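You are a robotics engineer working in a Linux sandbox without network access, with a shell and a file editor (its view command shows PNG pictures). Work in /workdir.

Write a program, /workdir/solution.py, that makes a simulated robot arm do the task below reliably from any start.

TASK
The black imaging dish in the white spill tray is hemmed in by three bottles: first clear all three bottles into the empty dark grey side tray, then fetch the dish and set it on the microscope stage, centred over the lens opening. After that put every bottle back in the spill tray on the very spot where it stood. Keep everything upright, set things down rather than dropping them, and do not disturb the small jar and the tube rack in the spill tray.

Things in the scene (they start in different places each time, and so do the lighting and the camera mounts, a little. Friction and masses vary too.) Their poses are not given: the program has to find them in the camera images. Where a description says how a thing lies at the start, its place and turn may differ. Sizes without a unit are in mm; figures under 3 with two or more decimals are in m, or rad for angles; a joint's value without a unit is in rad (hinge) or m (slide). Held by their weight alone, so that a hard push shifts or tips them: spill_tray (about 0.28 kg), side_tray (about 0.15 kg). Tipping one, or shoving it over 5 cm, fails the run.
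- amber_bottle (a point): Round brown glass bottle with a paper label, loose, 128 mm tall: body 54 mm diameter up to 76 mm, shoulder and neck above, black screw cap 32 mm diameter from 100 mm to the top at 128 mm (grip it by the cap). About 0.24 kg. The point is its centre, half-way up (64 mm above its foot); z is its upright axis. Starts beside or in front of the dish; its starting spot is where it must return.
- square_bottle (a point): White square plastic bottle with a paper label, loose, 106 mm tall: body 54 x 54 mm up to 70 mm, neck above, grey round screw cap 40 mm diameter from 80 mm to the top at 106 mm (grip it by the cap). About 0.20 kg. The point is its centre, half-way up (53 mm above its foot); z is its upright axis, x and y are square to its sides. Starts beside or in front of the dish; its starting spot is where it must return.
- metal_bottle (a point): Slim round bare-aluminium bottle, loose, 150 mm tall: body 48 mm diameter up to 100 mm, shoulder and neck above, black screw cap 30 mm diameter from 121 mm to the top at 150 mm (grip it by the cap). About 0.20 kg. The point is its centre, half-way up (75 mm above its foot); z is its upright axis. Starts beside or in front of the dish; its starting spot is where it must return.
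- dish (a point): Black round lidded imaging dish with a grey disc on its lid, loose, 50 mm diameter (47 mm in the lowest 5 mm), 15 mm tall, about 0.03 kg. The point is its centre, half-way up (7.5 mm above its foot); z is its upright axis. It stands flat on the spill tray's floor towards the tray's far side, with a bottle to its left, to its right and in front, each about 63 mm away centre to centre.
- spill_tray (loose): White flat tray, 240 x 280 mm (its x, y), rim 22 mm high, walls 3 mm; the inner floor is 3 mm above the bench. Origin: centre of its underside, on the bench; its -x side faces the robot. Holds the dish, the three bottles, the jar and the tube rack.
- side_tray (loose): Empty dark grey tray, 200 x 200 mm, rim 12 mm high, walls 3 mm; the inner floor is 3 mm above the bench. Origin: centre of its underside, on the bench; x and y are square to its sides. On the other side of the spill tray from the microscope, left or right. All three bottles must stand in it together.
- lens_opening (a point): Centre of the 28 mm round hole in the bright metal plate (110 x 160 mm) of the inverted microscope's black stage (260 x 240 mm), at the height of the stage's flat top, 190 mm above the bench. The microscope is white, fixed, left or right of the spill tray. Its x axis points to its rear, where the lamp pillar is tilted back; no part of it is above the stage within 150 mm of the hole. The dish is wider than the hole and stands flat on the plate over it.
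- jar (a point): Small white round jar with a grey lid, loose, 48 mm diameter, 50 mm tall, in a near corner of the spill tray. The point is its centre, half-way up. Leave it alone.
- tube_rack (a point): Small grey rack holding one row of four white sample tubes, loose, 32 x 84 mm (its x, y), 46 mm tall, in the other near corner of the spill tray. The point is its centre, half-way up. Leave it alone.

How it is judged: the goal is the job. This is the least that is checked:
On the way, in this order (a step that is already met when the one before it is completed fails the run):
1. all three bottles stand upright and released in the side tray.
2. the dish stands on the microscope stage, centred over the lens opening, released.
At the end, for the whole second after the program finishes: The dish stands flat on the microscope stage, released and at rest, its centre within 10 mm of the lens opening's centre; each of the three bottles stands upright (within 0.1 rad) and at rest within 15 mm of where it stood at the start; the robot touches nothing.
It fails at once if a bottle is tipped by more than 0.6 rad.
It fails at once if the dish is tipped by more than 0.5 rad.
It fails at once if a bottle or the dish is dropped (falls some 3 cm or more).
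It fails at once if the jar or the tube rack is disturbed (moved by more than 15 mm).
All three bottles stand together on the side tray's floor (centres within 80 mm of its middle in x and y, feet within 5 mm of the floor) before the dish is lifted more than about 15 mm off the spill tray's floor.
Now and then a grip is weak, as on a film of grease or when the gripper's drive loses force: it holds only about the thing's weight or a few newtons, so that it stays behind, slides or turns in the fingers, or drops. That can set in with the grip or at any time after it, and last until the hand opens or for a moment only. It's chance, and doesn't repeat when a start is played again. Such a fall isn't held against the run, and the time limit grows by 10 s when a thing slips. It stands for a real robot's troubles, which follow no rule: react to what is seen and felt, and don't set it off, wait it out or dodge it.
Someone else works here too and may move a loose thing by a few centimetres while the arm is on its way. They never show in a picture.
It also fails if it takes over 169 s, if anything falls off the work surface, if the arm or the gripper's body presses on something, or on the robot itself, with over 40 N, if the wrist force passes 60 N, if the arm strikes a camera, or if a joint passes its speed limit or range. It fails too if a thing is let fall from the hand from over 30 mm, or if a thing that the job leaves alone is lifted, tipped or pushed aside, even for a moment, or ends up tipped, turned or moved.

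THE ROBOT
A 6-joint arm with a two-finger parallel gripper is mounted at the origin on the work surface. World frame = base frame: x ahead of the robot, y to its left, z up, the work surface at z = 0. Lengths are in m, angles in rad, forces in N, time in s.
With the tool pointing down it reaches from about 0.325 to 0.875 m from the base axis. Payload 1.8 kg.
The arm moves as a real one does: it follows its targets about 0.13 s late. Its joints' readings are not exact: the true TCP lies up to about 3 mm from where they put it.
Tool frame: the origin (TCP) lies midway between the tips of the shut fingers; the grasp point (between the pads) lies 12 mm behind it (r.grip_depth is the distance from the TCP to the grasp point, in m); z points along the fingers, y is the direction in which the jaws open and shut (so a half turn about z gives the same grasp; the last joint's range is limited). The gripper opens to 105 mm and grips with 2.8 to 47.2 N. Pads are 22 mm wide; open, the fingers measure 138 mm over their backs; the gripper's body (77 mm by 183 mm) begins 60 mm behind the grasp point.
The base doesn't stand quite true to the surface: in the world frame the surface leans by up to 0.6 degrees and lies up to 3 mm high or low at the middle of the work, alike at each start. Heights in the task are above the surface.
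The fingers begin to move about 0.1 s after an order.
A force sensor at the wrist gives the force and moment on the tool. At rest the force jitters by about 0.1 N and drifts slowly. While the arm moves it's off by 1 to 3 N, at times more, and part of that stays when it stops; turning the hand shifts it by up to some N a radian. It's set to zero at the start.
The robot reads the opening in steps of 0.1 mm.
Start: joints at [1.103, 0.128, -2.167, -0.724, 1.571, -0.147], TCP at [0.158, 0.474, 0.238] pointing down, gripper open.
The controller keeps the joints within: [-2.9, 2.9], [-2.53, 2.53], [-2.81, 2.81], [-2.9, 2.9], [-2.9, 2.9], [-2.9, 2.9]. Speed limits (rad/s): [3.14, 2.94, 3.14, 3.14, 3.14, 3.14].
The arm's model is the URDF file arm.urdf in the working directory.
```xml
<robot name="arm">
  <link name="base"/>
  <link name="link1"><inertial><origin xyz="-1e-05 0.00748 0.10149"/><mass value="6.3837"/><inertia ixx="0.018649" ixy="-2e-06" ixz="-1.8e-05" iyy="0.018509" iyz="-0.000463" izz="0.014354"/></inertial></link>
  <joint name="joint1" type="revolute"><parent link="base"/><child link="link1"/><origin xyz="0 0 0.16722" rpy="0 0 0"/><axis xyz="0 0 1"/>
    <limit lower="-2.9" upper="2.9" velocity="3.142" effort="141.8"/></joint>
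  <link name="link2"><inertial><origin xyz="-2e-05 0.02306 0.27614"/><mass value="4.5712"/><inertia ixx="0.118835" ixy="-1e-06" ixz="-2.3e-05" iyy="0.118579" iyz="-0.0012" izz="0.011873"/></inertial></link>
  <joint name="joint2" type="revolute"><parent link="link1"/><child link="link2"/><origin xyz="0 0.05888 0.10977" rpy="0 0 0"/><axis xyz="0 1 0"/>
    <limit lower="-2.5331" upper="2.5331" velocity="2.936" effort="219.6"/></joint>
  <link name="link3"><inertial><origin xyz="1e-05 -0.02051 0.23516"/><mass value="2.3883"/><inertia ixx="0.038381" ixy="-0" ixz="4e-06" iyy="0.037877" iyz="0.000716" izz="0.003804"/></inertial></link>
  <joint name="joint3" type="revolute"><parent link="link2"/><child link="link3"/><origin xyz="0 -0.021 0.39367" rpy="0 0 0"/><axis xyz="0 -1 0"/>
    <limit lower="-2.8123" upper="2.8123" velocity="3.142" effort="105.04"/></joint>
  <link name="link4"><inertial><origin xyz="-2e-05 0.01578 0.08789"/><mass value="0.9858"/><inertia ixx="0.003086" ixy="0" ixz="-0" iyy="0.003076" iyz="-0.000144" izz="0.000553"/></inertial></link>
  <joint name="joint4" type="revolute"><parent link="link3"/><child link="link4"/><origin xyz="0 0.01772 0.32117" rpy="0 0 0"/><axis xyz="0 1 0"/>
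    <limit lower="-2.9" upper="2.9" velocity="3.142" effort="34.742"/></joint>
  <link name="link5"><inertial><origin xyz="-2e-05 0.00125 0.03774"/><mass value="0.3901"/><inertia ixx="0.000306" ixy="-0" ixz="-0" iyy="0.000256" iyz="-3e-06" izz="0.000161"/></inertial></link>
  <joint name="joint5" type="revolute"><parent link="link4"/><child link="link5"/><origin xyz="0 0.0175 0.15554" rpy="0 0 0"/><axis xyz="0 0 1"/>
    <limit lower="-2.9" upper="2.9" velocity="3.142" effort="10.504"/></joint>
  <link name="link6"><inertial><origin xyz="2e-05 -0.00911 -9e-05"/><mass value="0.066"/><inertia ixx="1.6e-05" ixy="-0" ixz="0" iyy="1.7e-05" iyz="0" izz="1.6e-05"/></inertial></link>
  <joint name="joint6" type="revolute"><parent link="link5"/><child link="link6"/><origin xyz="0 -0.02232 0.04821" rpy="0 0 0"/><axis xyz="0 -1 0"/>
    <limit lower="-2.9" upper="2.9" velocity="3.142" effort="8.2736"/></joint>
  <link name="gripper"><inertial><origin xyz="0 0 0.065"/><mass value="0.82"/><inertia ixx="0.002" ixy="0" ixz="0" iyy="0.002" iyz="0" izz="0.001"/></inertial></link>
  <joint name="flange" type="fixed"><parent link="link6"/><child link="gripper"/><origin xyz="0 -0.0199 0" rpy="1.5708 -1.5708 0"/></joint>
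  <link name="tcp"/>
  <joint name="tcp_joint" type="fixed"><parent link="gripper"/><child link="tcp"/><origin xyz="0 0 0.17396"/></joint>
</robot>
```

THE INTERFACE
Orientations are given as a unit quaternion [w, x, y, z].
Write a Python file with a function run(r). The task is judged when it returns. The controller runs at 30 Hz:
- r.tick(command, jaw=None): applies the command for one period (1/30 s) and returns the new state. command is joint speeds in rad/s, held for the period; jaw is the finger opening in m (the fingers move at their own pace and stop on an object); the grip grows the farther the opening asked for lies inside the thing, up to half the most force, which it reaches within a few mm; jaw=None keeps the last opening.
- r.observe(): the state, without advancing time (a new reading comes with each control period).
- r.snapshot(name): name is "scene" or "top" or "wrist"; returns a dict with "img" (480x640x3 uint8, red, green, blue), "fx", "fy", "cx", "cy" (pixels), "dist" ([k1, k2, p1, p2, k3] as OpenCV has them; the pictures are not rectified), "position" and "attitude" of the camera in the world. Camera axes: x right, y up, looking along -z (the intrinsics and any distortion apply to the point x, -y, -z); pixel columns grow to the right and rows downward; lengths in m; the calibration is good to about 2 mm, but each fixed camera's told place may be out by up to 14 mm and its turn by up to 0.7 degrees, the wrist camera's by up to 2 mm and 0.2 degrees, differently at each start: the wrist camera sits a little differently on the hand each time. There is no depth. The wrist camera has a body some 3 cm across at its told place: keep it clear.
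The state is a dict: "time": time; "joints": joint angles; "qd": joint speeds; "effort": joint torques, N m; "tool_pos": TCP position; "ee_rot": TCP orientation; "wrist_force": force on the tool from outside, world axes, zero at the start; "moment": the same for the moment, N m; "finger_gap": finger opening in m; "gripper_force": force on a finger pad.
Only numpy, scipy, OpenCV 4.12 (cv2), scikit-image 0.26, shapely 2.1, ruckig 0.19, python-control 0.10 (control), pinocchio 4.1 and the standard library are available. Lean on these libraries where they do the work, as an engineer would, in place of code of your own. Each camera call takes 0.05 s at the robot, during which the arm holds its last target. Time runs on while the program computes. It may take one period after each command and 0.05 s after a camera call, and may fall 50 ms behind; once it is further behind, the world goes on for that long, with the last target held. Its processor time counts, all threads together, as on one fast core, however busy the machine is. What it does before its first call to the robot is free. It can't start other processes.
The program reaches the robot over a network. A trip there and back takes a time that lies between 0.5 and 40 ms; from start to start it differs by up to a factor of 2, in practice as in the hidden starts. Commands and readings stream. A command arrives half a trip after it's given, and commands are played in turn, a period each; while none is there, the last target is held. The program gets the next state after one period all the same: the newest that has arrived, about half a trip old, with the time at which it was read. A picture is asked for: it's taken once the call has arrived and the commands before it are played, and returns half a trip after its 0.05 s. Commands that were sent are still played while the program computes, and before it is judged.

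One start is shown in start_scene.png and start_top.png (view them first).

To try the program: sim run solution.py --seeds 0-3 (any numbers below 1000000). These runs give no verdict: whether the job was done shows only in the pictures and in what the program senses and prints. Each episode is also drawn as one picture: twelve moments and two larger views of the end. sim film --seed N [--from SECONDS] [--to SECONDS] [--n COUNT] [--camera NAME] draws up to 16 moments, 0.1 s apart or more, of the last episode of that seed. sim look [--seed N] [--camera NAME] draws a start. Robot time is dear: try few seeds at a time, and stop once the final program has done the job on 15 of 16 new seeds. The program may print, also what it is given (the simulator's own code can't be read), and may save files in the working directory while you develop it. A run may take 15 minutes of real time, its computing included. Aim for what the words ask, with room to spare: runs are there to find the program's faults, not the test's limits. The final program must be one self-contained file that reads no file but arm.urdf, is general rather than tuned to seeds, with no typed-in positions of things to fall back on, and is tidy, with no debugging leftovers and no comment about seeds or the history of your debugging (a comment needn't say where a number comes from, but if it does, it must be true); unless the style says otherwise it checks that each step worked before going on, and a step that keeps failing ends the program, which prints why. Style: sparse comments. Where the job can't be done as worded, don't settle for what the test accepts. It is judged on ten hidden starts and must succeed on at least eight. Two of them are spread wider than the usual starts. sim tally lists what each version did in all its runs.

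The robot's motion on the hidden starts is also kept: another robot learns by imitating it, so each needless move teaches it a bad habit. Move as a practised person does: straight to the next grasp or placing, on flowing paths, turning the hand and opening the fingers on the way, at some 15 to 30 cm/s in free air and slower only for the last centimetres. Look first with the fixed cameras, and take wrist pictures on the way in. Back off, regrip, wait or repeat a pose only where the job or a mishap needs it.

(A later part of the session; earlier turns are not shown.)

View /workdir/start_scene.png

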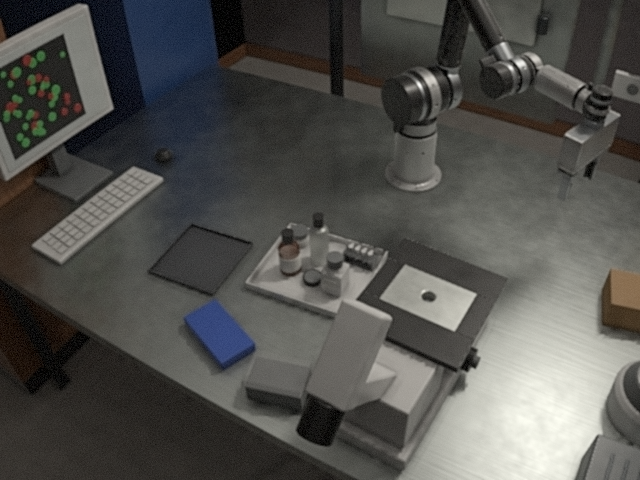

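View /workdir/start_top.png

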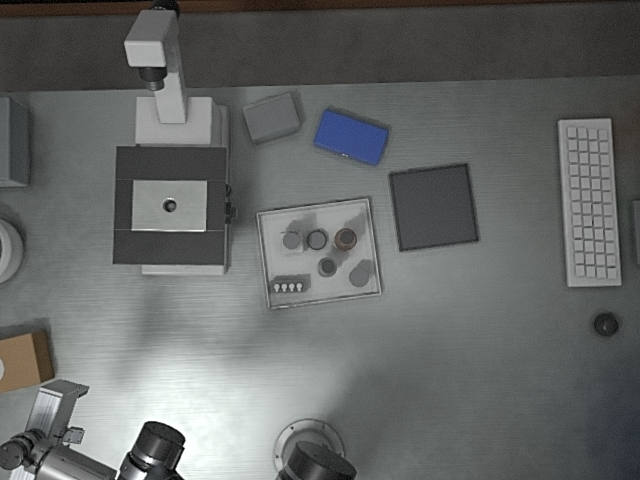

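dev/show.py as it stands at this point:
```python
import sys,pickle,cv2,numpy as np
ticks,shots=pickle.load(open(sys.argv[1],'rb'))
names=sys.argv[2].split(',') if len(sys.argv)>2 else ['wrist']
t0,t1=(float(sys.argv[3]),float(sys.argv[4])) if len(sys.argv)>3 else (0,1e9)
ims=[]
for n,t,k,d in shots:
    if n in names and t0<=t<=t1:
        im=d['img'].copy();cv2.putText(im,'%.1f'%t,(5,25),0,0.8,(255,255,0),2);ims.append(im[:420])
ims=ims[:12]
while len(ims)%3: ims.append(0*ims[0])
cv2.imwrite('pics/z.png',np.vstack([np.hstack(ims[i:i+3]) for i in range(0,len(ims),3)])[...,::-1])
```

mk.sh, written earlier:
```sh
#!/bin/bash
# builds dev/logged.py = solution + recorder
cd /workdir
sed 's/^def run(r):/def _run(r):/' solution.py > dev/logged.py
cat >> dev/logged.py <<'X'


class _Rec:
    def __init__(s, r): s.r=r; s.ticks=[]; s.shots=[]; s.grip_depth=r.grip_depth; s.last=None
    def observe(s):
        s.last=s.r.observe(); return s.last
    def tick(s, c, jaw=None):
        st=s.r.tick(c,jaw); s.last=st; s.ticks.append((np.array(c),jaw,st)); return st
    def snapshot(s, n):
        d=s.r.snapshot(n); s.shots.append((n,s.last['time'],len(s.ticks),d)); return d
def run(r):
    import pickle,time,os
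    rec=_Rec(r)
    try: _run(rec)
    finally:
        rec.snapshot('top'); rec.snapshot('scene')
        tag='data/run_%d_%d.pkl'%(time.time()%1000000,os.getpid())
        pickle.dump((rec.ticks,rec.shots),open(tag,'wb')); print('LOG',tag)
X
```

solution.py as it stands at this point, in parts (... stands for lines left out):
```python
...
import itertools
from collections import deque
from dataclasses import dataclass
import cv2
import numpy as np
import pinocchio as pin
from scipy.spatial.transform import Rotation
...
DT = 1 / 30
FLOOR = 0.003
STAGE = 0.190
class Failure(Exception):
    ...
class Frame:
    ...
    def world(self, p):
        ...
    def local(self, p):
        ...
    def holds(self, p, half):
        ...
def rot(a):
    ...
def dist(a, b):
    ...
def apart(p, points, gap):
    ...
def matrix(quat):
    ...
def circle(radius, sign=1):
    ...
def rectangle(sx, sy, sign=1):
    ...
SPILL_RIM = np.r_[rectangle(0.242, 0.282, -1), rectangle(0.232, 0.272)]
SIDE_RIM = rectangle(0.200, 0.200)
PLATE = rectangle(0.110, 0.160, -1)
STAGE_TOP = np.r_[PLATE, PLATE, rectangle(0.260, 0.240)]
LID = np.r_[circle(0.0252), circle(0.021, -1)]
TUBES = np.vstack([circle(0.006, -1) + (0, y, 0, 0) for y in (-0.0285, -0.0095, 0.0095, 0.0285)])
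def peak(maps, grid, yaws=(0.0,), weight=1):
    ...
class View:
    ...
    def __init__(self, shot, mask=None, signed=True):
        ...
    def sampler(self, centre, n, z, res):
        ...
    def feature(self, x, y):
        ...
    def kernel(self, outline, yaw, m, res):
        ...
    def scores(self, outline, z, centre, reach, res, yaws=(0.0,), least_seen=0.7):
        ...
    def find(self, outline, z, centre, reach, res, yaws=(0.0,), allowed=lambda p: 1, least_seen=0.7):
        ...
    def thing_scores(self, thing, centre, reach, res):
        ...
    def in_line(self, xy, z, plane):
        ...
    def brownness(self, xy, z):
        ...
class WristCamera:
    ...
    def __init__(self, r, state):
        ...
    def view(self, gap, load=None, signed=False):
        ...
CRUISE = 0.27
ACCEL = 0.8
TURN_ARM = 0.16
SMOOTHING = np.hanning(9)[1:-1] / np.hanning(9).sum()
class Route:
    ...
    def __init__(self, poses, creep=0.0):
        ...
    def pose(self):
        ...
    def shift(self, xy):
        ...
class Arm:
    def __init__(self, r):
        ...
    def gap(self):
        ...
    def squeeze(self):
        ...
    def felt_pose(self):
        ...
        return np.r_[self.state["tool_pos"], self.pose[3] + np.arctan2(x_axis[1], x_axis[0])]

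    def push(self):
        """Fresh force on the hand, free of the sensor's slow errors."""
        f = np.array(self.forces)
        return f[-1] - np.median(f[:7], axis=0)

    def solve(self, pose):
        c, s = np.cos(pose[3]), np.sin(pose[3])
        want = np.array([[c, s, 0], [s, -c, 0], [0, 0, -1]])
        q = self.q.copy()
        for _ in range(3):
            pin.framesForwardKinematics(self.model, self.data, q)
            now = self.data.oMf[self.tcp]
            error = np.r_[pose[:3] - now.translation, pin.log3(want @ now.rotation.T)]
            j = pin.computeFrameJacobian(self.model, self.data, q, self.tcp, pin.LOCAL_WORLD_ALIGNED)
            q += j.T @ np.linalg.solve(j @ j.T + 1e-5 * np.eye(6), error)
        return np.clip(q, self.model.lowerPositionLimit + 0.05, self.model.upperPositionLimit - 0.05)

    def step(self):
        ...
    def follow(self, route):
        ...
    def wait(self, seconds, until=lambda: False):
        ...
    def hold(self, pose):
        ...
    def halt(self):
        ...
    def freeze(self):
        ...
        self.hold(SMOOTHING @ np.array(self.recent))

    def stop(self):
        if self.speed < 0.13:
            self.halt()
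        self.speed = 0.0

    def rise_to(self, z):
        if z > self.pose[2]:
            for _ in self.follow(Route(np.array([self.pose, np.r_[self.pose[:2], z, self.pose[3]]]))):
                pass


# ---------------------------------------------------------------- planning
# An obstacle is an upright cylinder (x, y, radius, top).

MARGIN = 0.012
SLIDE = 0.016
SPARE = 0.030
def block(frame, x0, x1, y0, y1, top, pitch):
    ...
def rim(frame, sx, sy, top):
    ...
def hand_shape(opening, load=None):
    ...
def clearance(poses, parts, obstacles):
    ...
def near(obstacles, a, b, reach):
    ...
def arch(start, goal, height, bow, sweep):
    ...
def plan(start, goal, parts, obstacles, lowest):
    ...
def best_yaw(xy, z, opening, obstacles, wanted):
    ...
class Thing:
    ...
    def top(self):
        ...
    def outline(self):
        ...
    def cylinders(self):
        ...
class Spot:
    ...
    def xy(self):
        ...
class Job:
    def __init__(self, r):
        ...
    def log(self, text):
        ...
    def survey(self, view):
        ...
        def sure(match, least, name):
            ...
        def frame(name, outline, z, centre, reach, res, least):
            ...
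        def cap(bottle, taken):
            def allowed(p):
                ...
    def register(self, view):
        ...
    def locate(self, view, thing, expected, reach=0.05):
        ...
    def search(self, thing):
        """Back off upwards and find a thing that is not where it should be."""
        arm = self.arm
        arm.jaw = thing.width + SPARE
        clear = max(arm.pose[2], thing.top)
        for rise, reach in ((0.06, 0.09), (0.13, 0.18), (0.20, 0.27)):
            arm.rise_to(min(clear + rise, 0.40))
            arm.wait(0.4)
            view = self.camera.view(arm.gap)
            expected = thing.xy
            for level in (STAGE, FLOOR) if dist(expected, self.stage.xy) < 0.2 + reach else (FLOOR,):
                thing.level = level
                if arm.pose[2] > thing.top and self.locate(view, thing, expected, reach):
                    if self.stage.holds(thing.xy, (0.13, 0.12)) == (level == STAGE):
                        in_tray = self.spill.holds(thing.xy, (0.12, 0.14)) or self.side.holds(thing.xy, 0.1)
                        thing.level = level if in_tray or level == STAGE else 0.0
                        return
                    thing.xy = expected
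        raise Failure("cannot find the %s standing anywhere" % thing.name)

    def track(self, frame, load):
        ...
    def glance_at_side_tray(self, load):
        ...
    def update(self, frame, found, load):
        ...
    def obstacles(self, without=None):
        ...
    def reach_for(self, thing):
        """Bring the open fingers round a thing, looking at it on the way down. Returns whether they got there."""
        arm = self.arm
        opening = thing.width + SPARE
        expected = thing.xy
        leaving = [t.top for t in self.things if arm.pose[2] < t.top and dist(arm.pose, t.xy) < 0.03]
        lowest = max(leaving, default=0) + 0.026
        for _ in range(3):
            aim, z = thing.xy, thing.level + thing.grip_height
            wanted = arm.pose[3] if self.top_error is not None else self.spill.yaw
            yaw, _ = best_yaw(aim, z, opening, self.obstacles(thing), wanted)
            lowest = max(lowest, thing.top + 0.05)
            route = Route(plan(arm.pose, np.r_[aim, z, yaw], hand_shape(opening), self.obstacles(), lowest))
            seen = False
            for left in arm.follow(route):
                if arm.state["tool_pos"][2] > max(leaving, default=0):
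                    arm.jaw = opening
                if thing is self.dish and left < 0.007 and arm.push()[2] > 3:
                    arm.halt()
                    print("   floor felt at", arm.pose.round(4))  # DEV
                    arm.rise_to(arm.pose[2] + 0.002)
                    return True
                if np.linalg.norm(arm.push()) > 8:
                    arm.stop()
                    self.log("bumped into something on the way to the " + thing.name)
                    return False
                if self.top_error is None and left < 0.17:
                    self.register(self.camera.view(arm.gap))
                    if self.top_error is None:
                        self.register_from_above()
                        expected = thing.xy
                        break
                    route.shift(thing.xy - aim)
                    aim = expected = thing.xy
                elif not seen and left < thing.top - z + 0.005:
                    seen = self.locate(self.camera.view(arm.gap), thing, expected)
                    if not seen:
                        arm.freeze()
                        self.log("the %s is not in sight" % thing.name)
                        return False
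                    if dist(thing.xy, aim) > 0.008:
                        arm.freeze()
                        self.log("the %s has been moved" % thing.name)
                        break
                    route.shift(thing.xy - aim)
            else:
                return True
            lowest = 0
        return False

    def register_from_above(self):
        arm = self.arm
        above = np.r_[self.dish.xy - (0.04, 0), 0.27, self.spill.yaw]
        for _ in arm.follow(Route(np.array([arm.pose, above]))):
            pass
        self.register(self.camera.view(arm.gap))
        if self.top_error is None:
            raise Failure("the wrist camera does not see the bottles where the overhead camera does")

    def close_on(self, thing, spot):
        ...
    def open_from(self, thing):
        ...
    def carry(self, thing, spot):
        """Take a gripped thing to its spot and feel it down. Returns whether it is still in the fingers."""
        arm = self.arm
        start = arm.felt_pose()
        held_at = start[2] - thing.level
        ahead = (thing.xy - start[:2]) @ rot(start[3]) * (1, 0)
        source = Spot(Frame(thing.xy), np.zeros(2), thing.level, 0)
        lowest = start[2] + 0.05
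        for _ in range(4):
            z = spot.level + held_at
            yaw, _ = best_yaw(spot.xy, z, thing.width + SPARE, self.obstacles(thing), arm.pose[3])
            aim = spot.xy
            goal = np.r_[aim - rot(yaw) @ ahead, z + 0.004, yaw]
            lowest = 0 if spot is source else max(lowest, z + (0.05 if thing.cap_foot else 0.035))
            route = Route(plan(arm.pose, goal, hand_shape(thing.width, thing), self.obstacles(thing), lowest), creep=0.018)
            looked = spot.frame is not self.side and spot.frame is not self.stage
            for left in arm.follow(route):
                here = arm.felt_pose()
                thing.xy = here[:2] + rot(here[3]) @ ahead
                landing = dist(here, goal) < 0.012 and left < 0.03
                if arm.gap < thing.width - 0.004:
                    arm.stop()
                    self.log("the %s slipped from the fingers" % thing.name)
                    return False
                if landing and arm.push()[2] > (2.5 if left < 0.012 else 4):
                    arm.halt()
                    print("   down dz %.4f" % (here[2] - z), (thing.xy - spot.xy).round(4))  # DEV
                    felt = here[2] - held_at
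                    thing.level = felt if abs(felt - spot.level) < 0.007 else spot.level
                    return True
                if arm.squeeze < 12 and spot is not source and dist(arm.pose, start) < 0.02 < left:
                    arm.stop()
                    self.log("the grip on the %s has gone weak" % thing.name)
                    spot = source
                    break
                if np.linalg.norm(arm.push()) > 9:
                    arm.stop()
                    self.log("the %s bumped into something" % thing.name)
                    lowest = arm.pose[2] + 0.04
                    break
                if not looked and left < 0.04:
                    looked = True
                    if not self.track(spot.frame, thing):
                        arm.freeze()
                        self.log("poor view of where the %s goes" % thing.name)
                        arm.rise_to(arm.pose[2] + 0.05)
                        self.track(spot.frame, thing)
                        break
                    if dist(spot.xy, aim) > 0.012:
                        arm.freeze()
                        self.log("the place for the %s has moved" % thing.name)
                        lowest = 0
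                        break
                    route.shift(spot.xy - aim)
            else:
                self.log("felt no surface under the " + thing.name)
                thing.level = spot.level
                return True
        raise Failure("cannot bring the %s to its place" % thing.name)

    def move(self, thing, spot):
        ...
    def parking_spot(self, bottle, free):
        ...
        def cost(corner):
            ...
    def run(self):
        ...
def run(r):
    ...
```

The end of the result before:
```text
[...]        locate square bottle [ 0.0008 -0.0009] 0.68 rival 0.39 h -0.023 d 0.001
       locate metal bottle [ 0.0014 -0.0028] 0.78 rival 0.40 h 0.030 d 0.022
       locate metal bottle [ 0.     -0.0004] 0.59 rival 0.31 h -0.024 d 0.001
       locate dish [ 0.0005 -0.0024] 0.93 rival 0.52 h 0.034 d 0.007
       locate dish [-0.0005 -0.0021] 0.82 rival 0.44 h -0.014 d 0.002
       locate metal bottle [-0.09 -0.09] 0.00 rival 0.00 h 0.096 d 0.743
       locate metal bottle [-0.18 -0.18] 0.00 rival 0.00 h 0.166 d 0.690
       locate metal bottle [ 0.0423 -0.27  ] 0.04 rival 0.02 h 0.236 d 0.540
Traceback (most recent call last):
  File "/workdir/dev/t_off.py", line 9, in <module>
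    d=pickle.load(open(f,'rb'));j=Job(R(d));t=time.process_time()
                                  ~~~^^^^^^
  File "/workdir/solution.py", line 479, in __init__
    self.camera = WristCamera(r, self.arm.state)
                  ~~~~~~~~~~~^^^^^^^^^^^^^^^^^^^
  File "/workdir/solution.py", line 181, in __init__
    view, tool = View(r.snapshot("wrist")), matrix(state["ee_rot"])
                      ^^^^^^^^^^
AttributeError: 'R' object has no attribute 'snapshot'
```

```bash
cd /workdir; python - <<'E'
s=open('solution.py').read()
def rep(a,b):
    global s
    assert s.count(a)>=1,a
    s=s.replace(a,b)
rep('''    def solve(self''','''    def bumped(self):
        x, y, up = self.push()
        return np.linalg.norm([x, y, max(up, 0)]) > 8

    def solve(self''')
rep("if np.linalg.norm(arm.push()) > 8:","if arm.bumped():")
rep("if np.linalg.norm(arm.push()) > 9:","if arm.bumped():")
rep('''    def rise_to(self, z):
        if z > self.pose[2]:
            for _ in self.follow(Route(np.array([self.pose, np.r_[self.pose[:2], z, self.pose[3]]]))):
                pass
''','''    def go(self, poses):
        for _ in self.follow(Route(np.array(poses))):
            pass

    def rise_to(self, z):
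        if z > self.pose[2]:
            self.go([self.pose, np.r_[self.pose[:2], z, self.pose[3]]])
''')
rep('''        above = np.r_[self.dish.xy - (0.04, 0), 0.27, self.spill.yaw]
        for _ in arm.follow(Route(np.array([arm.pose, above]))):
            pass
''','''        arm.go([arm.pose, np.r_[self.dish.xy - (0.04, 0), 0.27, self.spill.yaw]])
''')
rep('''            arm.rise_to(min(clear + rise, 0.40))
            arm.wait(0.4)
''','''            z = min(clear + rise, 0.40)
            if dist(arm.pose, thing.xy) > 0.1:
                arm.go(plan(arm.pose, np.r_[thing.xy, z, arm.pose[3]], hand_shape(arm.jaw), self.obstacles(), z))
            arm.rise_to(z)
            arm.wait(0.3)
''')
open('solution.py','w').write(s)
E
cat > dev/faults.txt <<'E'

class _Faulty(_Rec):
    PLAN={}
    n=0;on=False;t0=None;fired=False
    def tick(s,c,jaw=None):
        st=s.last
        if not s.on and st['gripper_force']>15 and jaw is not None and jaw<st['finger_gap']:
            s.on=True;s.n+=1;s.p0=st['tool_pos'].copy();s.g0=st['finger_gap'];s.t0=None
        if s.on and jaw>s.g0: s.on=False
        f=s.PLAN.get(s.n) if s.on else None
        j=jaw
        if f:
            kind,when,dur=f
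            if s.t0 is None and np.linalg.norm(st['tool_pos']-s.p0)>=when: s.t0=st['time'];print('   FAULT',f,'at %.1f'%s.t0)
            if s.t0 is not None and st['time']-s.t0<dur: j=s.g0+(0.0012 if kind=='open' else -0.00005)
        return _Rec.tick(s,c,j)
_Rec0=_Rec
_reach=Job.reach_for
_N=[0];_NUDGE={}
def _r(self,thing):
    _N[0]+=1
    if _N[0] in _NUDGE: thing.xy=thing.xy+_NUDGE[_N[0]];print('   FAULT estimate off',thing.name)
    return _reach(self,thing)
Job.reach_for=_r
E
dev/mk.sh; mkf(){ sed 's/rec=_Rec(r)/rec=_Faulty(r)/' dev/logged.py > $1; cat dev/faults.txt >> $1; echo "$2" >> $1; }
mkf dev/fa.py "_Faulty.PLAN={1:('open',0,1.0),3:('open',0.17,0.25),5:('weak',0.0,9),9:('open',0.1,0.04)};_NUDGE.update({8:np.array([.02,-.02]),9:np.array([-.015,.025])})"
sim run dev/fa.py --seeds 6-7 > o.txt; cat o.txt | cut -c1-170
```

```text
seed 6: ran (29.18 s, 0.3 s of it while the program computed)
  peaks (forces smoothed over 0.04 s; joint_speed as a share of its limit): {'wrist_N': 11.77, 'joint_speed': 0.2}
  printed:
       register [(array([-0.0027,  0.0067]), 0.6), (array([-0.0031,  0.0057]), 0.77), (array([-0.0025,  0.0055]), 0.75), (array([-0.003,  0.007]), 0.96)]
       locate amber bottle [-0.0003 -0.0018] 0.77 rival 0.34 h 0.036 d 0.011
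       glance [-0.0016 -0.0012] 0.88
       FAULT ('open', 0, 1.0) at 5.6
       grip 0.0314 23.6 [ 0.0009 -0.0004  0.0012 -0.    ]
      5.8 s  the grip on the amber bottle has gone weak
       down dz 0.0005 [ 0.0013 -0.0005]
       locate amber bottle [ 0.0005 -0.0021] 0.80 rival 0.34 h -0.024 d 0.002
       glance [-0.0016 -0.0011] 0.87
       grip 0.0314 23.6 [ 0.0005 -0.0002  0.0007 -0.    ]
       track [ 0.0007 -0.0009] -0.008 0.96
       down dz -0.0007 [ 0.0008 -0.0008]
       locate amber bottle [-0.0014 -0.0016] 0.79 rival 0.28 h -0.023 d 0.002
     11.2 s  amber bottle placed, 2.7 mm off
       locate metal bottle [ 0.0003 -0.0011] 0.71 rival 0.35 h 0.039 d 0.024
       glance [-0.0026  0.001 ] 0.97
       grip 0.0295 23.6 [ 0.0007 -0.0004  0.0008 -0.0005]
       FAULT ('open', 0.17, 0.25) at 16.0
     16.5 s  the metal bottle slipped from the fingers
       locate metal bottle [-0.0385 -0.022 ] 0.32 rival 0.29 h 0.118 d 0.045
       locate metal bottle [0.036  0.0927] 0.36 rival 0.35 h 0.188 d 0.172
       locate metal bottle [0.1619 0.1348] 0.47 rival 0.37 h 0.248 d 0.278
       locate metal bottle [-0.0149  0.0462] 0.30 rival 0.26 h 0.046 d 0.053
     23.1 s  the metal bottle is not in sight
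       locate metal bottle [-0.0455  0.0322] 0.36 rival 0.32 h 0.075 d 0.056
       locate metal bottle [-0.0544  0.0379] 0.40 rival 0.40 h 0.145 d 0.067
       locate metal bottle [0.0631 0.1061] 0.42 rival 0.35 h 0.215 d 0.124
    stopped: cannot find the metal bottle standing anywhere
    LOG data/run_219218_26623.pkl
seed 7: ran (70.31 s, 0.38 s of it while the program computed)
  peaks (forces smoothed over 0.04 s; joint_speed as a share of its limit): {'wrist_N': 25.34, 'joint_speed': 0.27}
  printed:
       register [(array([-0.002 ,  0.0055]), 0.68), (array([0.    , 0.0055]), 0.67), (array([-0.005 ,  0.0029]), 0.02), (array([-0.0035,  0.0062]), 0.59)]
       locate amber bottle [-0.0005 -0.0014] 0.66 rival 0.30 h 0.035 d 0.008
       glance [ 0.0012 -0.    ] 0.95
       FAULT ('open', 0, 1.0) at 4.5
       grip 0.0314 23.6 [ 0.0009 -0.      0.0009  0.    ]
      4.6 s  the grip on the amber bottle has gone weak
       down dz -0.0031 [0.0008 0.0001]
       locate amber bottle [-0.0002 -0.0008] 0.76 rival 0.34 h -0.024 d 0.002
       glance [ 0.0012 -0.    ] 0.95
       grip 0.0314 23.6 [ 0.0007 -0.      0.0006 -0.    ]
       track [-0.0006 -0.0033] -0.008 0.95
       down dz -0.0012 [0.0004 0.0009]
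       locate amber bottle [-0.0001  0.0001] 0.74 rival 0.31 h -0.023 d 0.002
     10.2 s  amber bottle placed, 1.2 mm off
       locate square bottle [-0.0009 -0.0003] 0.67 rival 0.33 h 0.037 d 0.021
       glance [0.0018 0.0033] 0.93
       grip 0.0394 23.6 [ 0.001  -0.0001  0.001  -0.    ]
       FAULT ('open', 0.17, 0.25) at 14.9
     15.4 s  the square bottle slipped from the fingers
       locate square bottle [-0.0069 -0.0456] 0.58 rival 0.37 h 0.089 d 0.121
       locate square bottle [-0.0016  0.0002] 0.64 rival 0.43 h 0.046 d 0.012
       grip 0.0394 23.6 [ 0.0008  0.0002  0.0009 -0.0001]
       track [0.0063 0.001 ] 0.001 0.90
       down dz 0.0010 [0.0016 0.0008]
       locate square bottle [-0.0001 -0.0003] 0.64 rival 0.33 h -0.024 d 0.000
     22.4 s  square bottle placed, 2.0 mm off
       locate metal bottle [-0.0008 -0.0009] 0.79 rival 0.37 h 0.038 d 0.023
       glance [-0.0042  0.0025] 0.87
       FAULT ('weak', 0.0, 9) at 26.2
       grip 0.0295 23.6 [ 0.0007 -0.0002  0.0008 -0.    ]
       track [-0.0045  0.0021] -0.005 0.76
       down dz 0.0023 [0.001  0.0002]
       locate metal bottle [ 0.0002 -0.0001] 0.74 rival 0.31 h -0.024 d 0.001
     30.0 s  metal bottle placed, 1.6 mm off
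       locate dish [ 0.0002 -0.0023] 0.97 rival 0.38 h 0.030 d 0.006
       grip 0.0494 23.6 [ 0.0006 -0.0001  0.0005 -0.0001]
     33.6 s  the grip on the dish has gone weak
       down dz -0.0037 [-0.0003  0.    ]
       locate dish [0.0028 0.0121] 0.88 rival 0.38 h -0.010 d 0.013
     35.1 s  the dish did not stay where it was let go
       locate dish [0.0019 0.0017] 0.96 rival 0.42 h 0.057 d 0.014
       locate dish [ 0.0003 -0.0004] 0.97 rival 0.37 h 0.027 d 0.005
       grip 0.0494 23.6 [ 0.0007 -0.0001  0.0005  0.0001]
       track [-0.001  -0.0003] 0.000 0.95
       down dz -0.0022 [ 0.0004 -0.0005]
       locate dish [ 0.0006 -0.0013] 0.92 rival 0.38 h -0.011 d 0.001
     42.8 s  dish placed, 2.1 mm off
       locate metal bottle [-0.0005  0.0002] 0.61 rival 0.35 h 0.036 d 0.016
       grip 0.0295 23.6 [0.0007 0.0003 0.001  0.    ]
       down dz 0.0002 [ 0.0009 -0.0007]
       locate metal bottle [-0.0002 -0.0017] 0.66 rival 0.35 h -0.024 d 0.002
     51.1 s  metal bottle placed, 2.4 mm off
       FAULT estimate off square bottle
       locate square bottle [-0.0216  0.0199] 0.62 rival 0.40 h 0.036 d 0.041
     53.6 s  the square bottle has been moved
       locate square bottle [-0.0206  0.0204] 0.75 rival 0.30 h 0.044 d 0.005
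       grip 0.0394 23.6 [0.0005 0.0005 0.0011 0.0002]
       FAULT ('open', 0.1, 0.04) at 56.8
       down dz 0.0088 [ 0.0013 -0.0003]
       locate square bottle [-0.0003 -0.0013] 0.56 rival 0.28 h -0.016 d 0.001
     59.3 s  square bottle placed, 2.0 mm off
       FAULT estimate off amber bottle
       locate amber bottle [ 0.0154 -0.0253] 0.61 rival 0.31 h 0.035 d 0.015
     61.6 s  the amber bottle has been moved
       locate amber bottle [ 0.0152 -0.0255] 0.63 rival 0.30 h 0.042 d 0.007
       grip 0.0314 23.6 [0.0007 0.0004 0.001  0.0001]
       down dz -0.0029 [0.0009 0.0001]
       locate amber bottle [-0.0007 -0.0014] 0.76 rival 0.30 h -0.024 d 0.002
     67.5 s  amber bottle placed, 1.4 mm off
     68.8 s  done
    LOG data/run_219274_26622.pkl
seed 6 drawn, picture: /workdir/pics/film_31_6.png
seed 7 drawn, picture: /workdir/pics/film_31_7.png
2 run
```

```bash
cd /workdir; python dev/show.py data/run_219218_26623.pkl wrist 15 30; python dev/plot.py data/run_219274_26622.pkl 32.9 35.1 1 | cut -c1-110; sim film --seed 6 --from 15.8 --to 17.3 --n 16 --camera scene
```

View /workdir/pics/z.png

```text
32.908 [ 0.5097 -0.0111  0.0074] [ 0.5075 -0.0104  0.0115] [-1.  -2.  -0.4] 0.0800 0.0
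32.942 [ 0.5097 -0.0111  0.0071] [ 0.5077 -0.0106  0.0101] [-0.4 -2.1 -0.1] 0.0800 0.0
32.975 [ 0.5097 -0.0111  0.007 ] [ 0.508  -0.0108  0.0089] [ 0.1 -1.7 -0.3] 0.0800 0.0
33.008 [ 0.5097 -0.0111  0.007 ] [ 0.5084 -0.0109  0.008 ] [-0.4 -1.7 -0.3] 0.0800 0.0
33.042 [ 0.5097 -0.0111  0.007 ] [ 0.5086 -0.011   0.0074] [-0.6 -1.7 -0.5] 0.0800 0.0
33.075 [ 0.5097 -0.0111  0.007 ] [ 0.5089 -0.011   0.007 ] [-0.5 -2.  -0.2] 0.0800 0.0
33.108 [ 0.5097 -0.0111  0.007 ] [ 0.5091 -0.0111  0.0069] [-0.2 -1.9 -0.2] 0.0800 0.0
33.142 [ 0.5097 -0.0111  0.007 ] [ 0.5094 -0.0111  0.007 ] [-0.6 -2.3  0.1] 0.0800 0.0
33.175 [ 0.5097 -0.0111  0.007 ] [ 0.5097 -0.0111  0.0072] [-0.4 -1.8 -0.1] 0.0798 0.0
33.208 [ 0.5097 -0.0111  0.007 ] [ 0.5099 -0.0112  0.0073] [-0.5 -1.8  0.4] 0.0769 0.0
33.242 [ 0.5097 -0.0111  0.007 ] [ 0.51   -0.0112  0.0074] [-0.4 -1.9  0.1] 0.0723 0.0
33.275 [ 0.5097 -0.0111  0.007 ] [ 0.5101 -0.0112  0.0074] [-0.  -2.   0.4] 0.0668 0.0
33.308 [ 0.5097 -0.0111  0.007 ] [ 0.5101 -0.0112  0.0074] [-0.1 -2.   0.3] 0.0609 0.0
33.342 [ 0.5097 -0.0111  0.007 ] [ 0.5102 -0.0112  0.0075] [-0.1 -1.8  0.3] 0.0547 0.0
33.375 [ 0.5097 -0.0111  0.007 ] [ 0.5102 -0.0112  0.0075] [ 0.  -2.5  0.2] 0.0494 23.8
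33.408 [ 0.5097 -0.0111  0.007 ] [ 0.5103 -0.0112  0.0075] [-0.1 -1.9 -0. ] 0.0494 23.6
33.442 [ 0.5097 -0.0111  0.007 ] [ 0.5103 -0.0113  0.0075] [ 0.  -1.8 -0.2] 0.0494 23.6
33.475 [ 0.5097 -0.0111  0.007 ] [ 0.5103 -0.0113  0.0075] [ 0.1 -1.7 -0. ] 0.0494 23.6
33.508 [ 0.5097 -0.0111  0.0072] [ 0.5103 -0.0112  0.0075] [-0.1 -1.9 -0. ] 0.0494 23.6
33.542 [ 0.5097 -0.0111  0.0077] [ 0.5103 -0.0113  0.0075] [-0.2 -2.   0. ] 0.0494 18.8
33.575 [ 0.5097 -0.0111  0.0088] [ 0.5103 -0.0113  0.0075] [ 0.1 -1.9 -0.1] 0.0495 12.7
33.608 [ 0.5097 -0.0111  0.0106] [ 0.5103 -0.0112  0.0075] [-0.1 -1.9 -0.2] 0.0496 11.5
33.642 [ 0.5097 -0.0111  0.013 ] [ 0.5103 -0.0113  0.0075] [-0.1 -1.9 -0.2] 0.0496 11.2
33.675 [ 0.5097 -0.0111  0.0156] [ 0.5104 -0.0113  0.0075] [-0.2 -1.8 -0.2] 0.0496 11.2
33.708 [ 0.5098 -0.0111  0.0175] [ 0.5105 -0.0113  0.0078] [-0.7 -1.8 -1.5] 0.0496 11.2
33.742 [ 0.5099 -0.0111  0.0185] [ 0.5108 -0.0114  0.0088] [-0.1 -1.9 -0.6] 0.0496 11.2
33.775 [ 0.51   -0.0112  0.0185] [ 0.5109 -0.0114  0.0102] [-0.6 -1.8 -0.6] 0.0496 11.2
33.808 [ 0.5101 -0.0112  0.0178] [ 0.5113 -0.0114  0.0122] [-1.1 -2.3  0. ] 0.0496 11.2
33.842 [ 0.5102 -0.0112  0.0171] [ 0.512  -0.0115  0.0149] [-0.9 -1.5 -0.1] 0.0496 11.2
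33.875 [ 0.5102 -0.0112  0.0163] [ 0.513  -0.0117  0.0175] [-1.2 -1.9  0.3] 0.0496 11.2
33.908 [ 0.5103 -0.0112  0.0156] [ 0.5139 -0.0118  0.0195] [-0.4 -1.8  0.1] 0.0496 11.2
33.942 [ 0.5103 -0.0112  0.0149] [ 0.5144 -0.0119  0.0207] [-0.3 -1.6  0.4] 0.0496 11.2
33.975 [ 0.5103 -0.0112  0.0142] [ 0.5144 -0.0119  0.0207] [-0.3 -1.8 -0.7] 0.0496 11.2
34.008 [ 0.5103 -0.0112  0.0135] [ 0.5144 -0.0119  0.0208] [-0.2 -1.9 -0.3] 0.0496 11.2
34.042 [ 0.5103 -0.0112  0.0129] [ 0.5143 -0.0119  0.0207] [-0.5 -1.8 -0.2] 0.0496 11.2
34.075 [ 0.5103 -0.0112  0.0123] [ 0.5141 -0.0119  0.0202] [-0.3 -1.9 -0. ] 0.0496 11.2
34.108 [ 0.5103 -0.0112  0.0118] [ 0.5137 -0.0118  0.0193] [-0.8 -1.8  0.6] 0.0496 11.2
34.142 [ 0.5103 -0.0112  0.0112] [ 0.513  -0.0117  0.018 ] [-0.8 -2.3  0.5] 0.0496 11.2
34.175 [ 0.5103 -0.0112  0.0107] [ 0.5123 -0.0116  0.0165] [-0.3 -1.8  0. ] 0.0496 11.2
34.208 [ 0.5103 -0.0112  0.0102] [ 0.5115 -0.0114  0.0149] [-1.1 -2.1 -0.6] 0.0496 11.2
34.242 [ 0.5103 -0.0112  0.0097] [ 0.5111 -0.0114  0.0137] [-0.8 -2.4  0.1] 0.0496 11.2
34.275 [ 0.5103 -0.0112  0.0092] [ 0.5109 -0.0114  0.0127] [-0.5 -2.  -0.4] 0.0496 11.2
34.308 [ 0.5103 -0.0112  0.0087] [ 0.5107 -0.0113  0.0118] [-0.3 -2.  -0.8] 0.0496 11.2
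34.342 [ 0.5103 -0.0112  0.0082] [ 0.5105 -0.0113  0.011 ] [-0.3 -2.  -0.7] 0.0496 11.2
34.375 [ 0.5103 -0.0112  0.0077] [ 0.5104 -0.0113  0.0103] [-0.6 -1.9 -0.4] 0.0496 11.2
34.408 [ 0.5103 -0.0112  0.0072] [ 0.5102 -0.0112  0.0096] [-0.4 -1.9 -0.5] 0.0496 11.2
34.442 [ 0.5103 -0.0112  0.0067] [ 0.5101 -0.0112  0.0091] [-0.3 -1.7 -0.4] 0.0496 11.2
34.475 [ 0.5103 -0.0112  0.0062] [ 0.5101 -0.0112  0.0085] [-0.3 -2.  -0.3] 0.0496 11.2
34.508 [ 0.5103 -0.0112  0.0057] [ 0.51   -0.0112  0.008 ] [-0.  -1.8 -0.1] 0.0496 11.2
34.542 [ 0.5103 -0.0112  0.0052] [ 0.5099 -0.0112  0.0075] [-0.4 -2.2 -0.3] 0.0496 11.2
34.575 [ 0.5103 -0.0112  0.0047] [ 0.5099 -0.0112  0.0071] [-0.5 -2.1  1.3] 0.0496 11.2
34.608 [ 0.5103 -0.0112  0.0042] [ 0.5099 -0.0112  0.0067] [-0.3 -2.3  1.2] 0.0496 11.2
34.642 [ 0.5103 -0.0112  0.0037] [ 0.5098 -0.0112  0.0062] [-0.2 -2.4  1.2] 0.0496 11.2
34.675 [ 0.5103 -0.0112  0.0032] [ 0.5096 -0.0112  0.0056] [-0.4 -2.3  1.2] 0.0496 11.2
34.708 [ 0.5103 -0.0112  0.0027] [ 0.5095 -0.0111  0.0051] [-0.1 -2.1  1.2] 0.0496 11.2
34.742 [ 0.5103 -0.0112  0.0022] [ 0.5093 -0.0111  0.0045] [-0.7 -2.2  0.9] 0.0496 11.2
34.775 [ 0.5103 -0.0112  0.0017] [ 0.5095 -0.0111  0.004 ] [-0.9 -1.8  1.3] 0.0496 11.2
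34.808 [ 0.5103 -0.0112  0.0012] [ 0.51   -0.0112  0.0038] [-1.1 -2.3  5.5] 0.0496 12.6
34.842 [ 0.51   -0.0112  0.0038] [ 0.5108 -0.0113  0.0038] [-0.8 -2.3  6.5] 0.0496 11.9
34.875 [ 0.51   -0.0112  0.0038] [ 0.5114 -0.0114  0.0037] [-1.1 -1.6  9.9] 0.0496 12.6
34.908 [ 0.51   -0.0112  0.0038] [ 0.5118 -0.0115  0.0037] [-1.  -2.3 11.6] 0.0498 12.4
34.942 [ 0.51   -0.0112  0.0038] [ 0.5119 -0.0115  0.0037] [-1.  -2.9 10.6] 0.0500 5.9
34.975 [ 0.51   -0.0112  0.0038] [ 0.5119 -0.012   0.0038] [-2.  -8.7 14.2] 0.0528 6.9
35.008 [ 0.51   -0.0112  0.0038] [ 0.5119 -0.0121  0.0038] [-1.9 -8.2 15. ] 0.0575 7.5
35.042 [ 0.51   -0.0112  0.0038] [ 0.5119 -0.012   0.0039] [-1.8 -8.2 16.2] 0.0629 8.1
35.075 [ 0.51   -0.0112  0.0038] [ 0.5119 -0.012   0.0039] [-1.7 -8.5 17.6] 0.0688 8.8
picture: /workdir/pics/part_1_6.png
```

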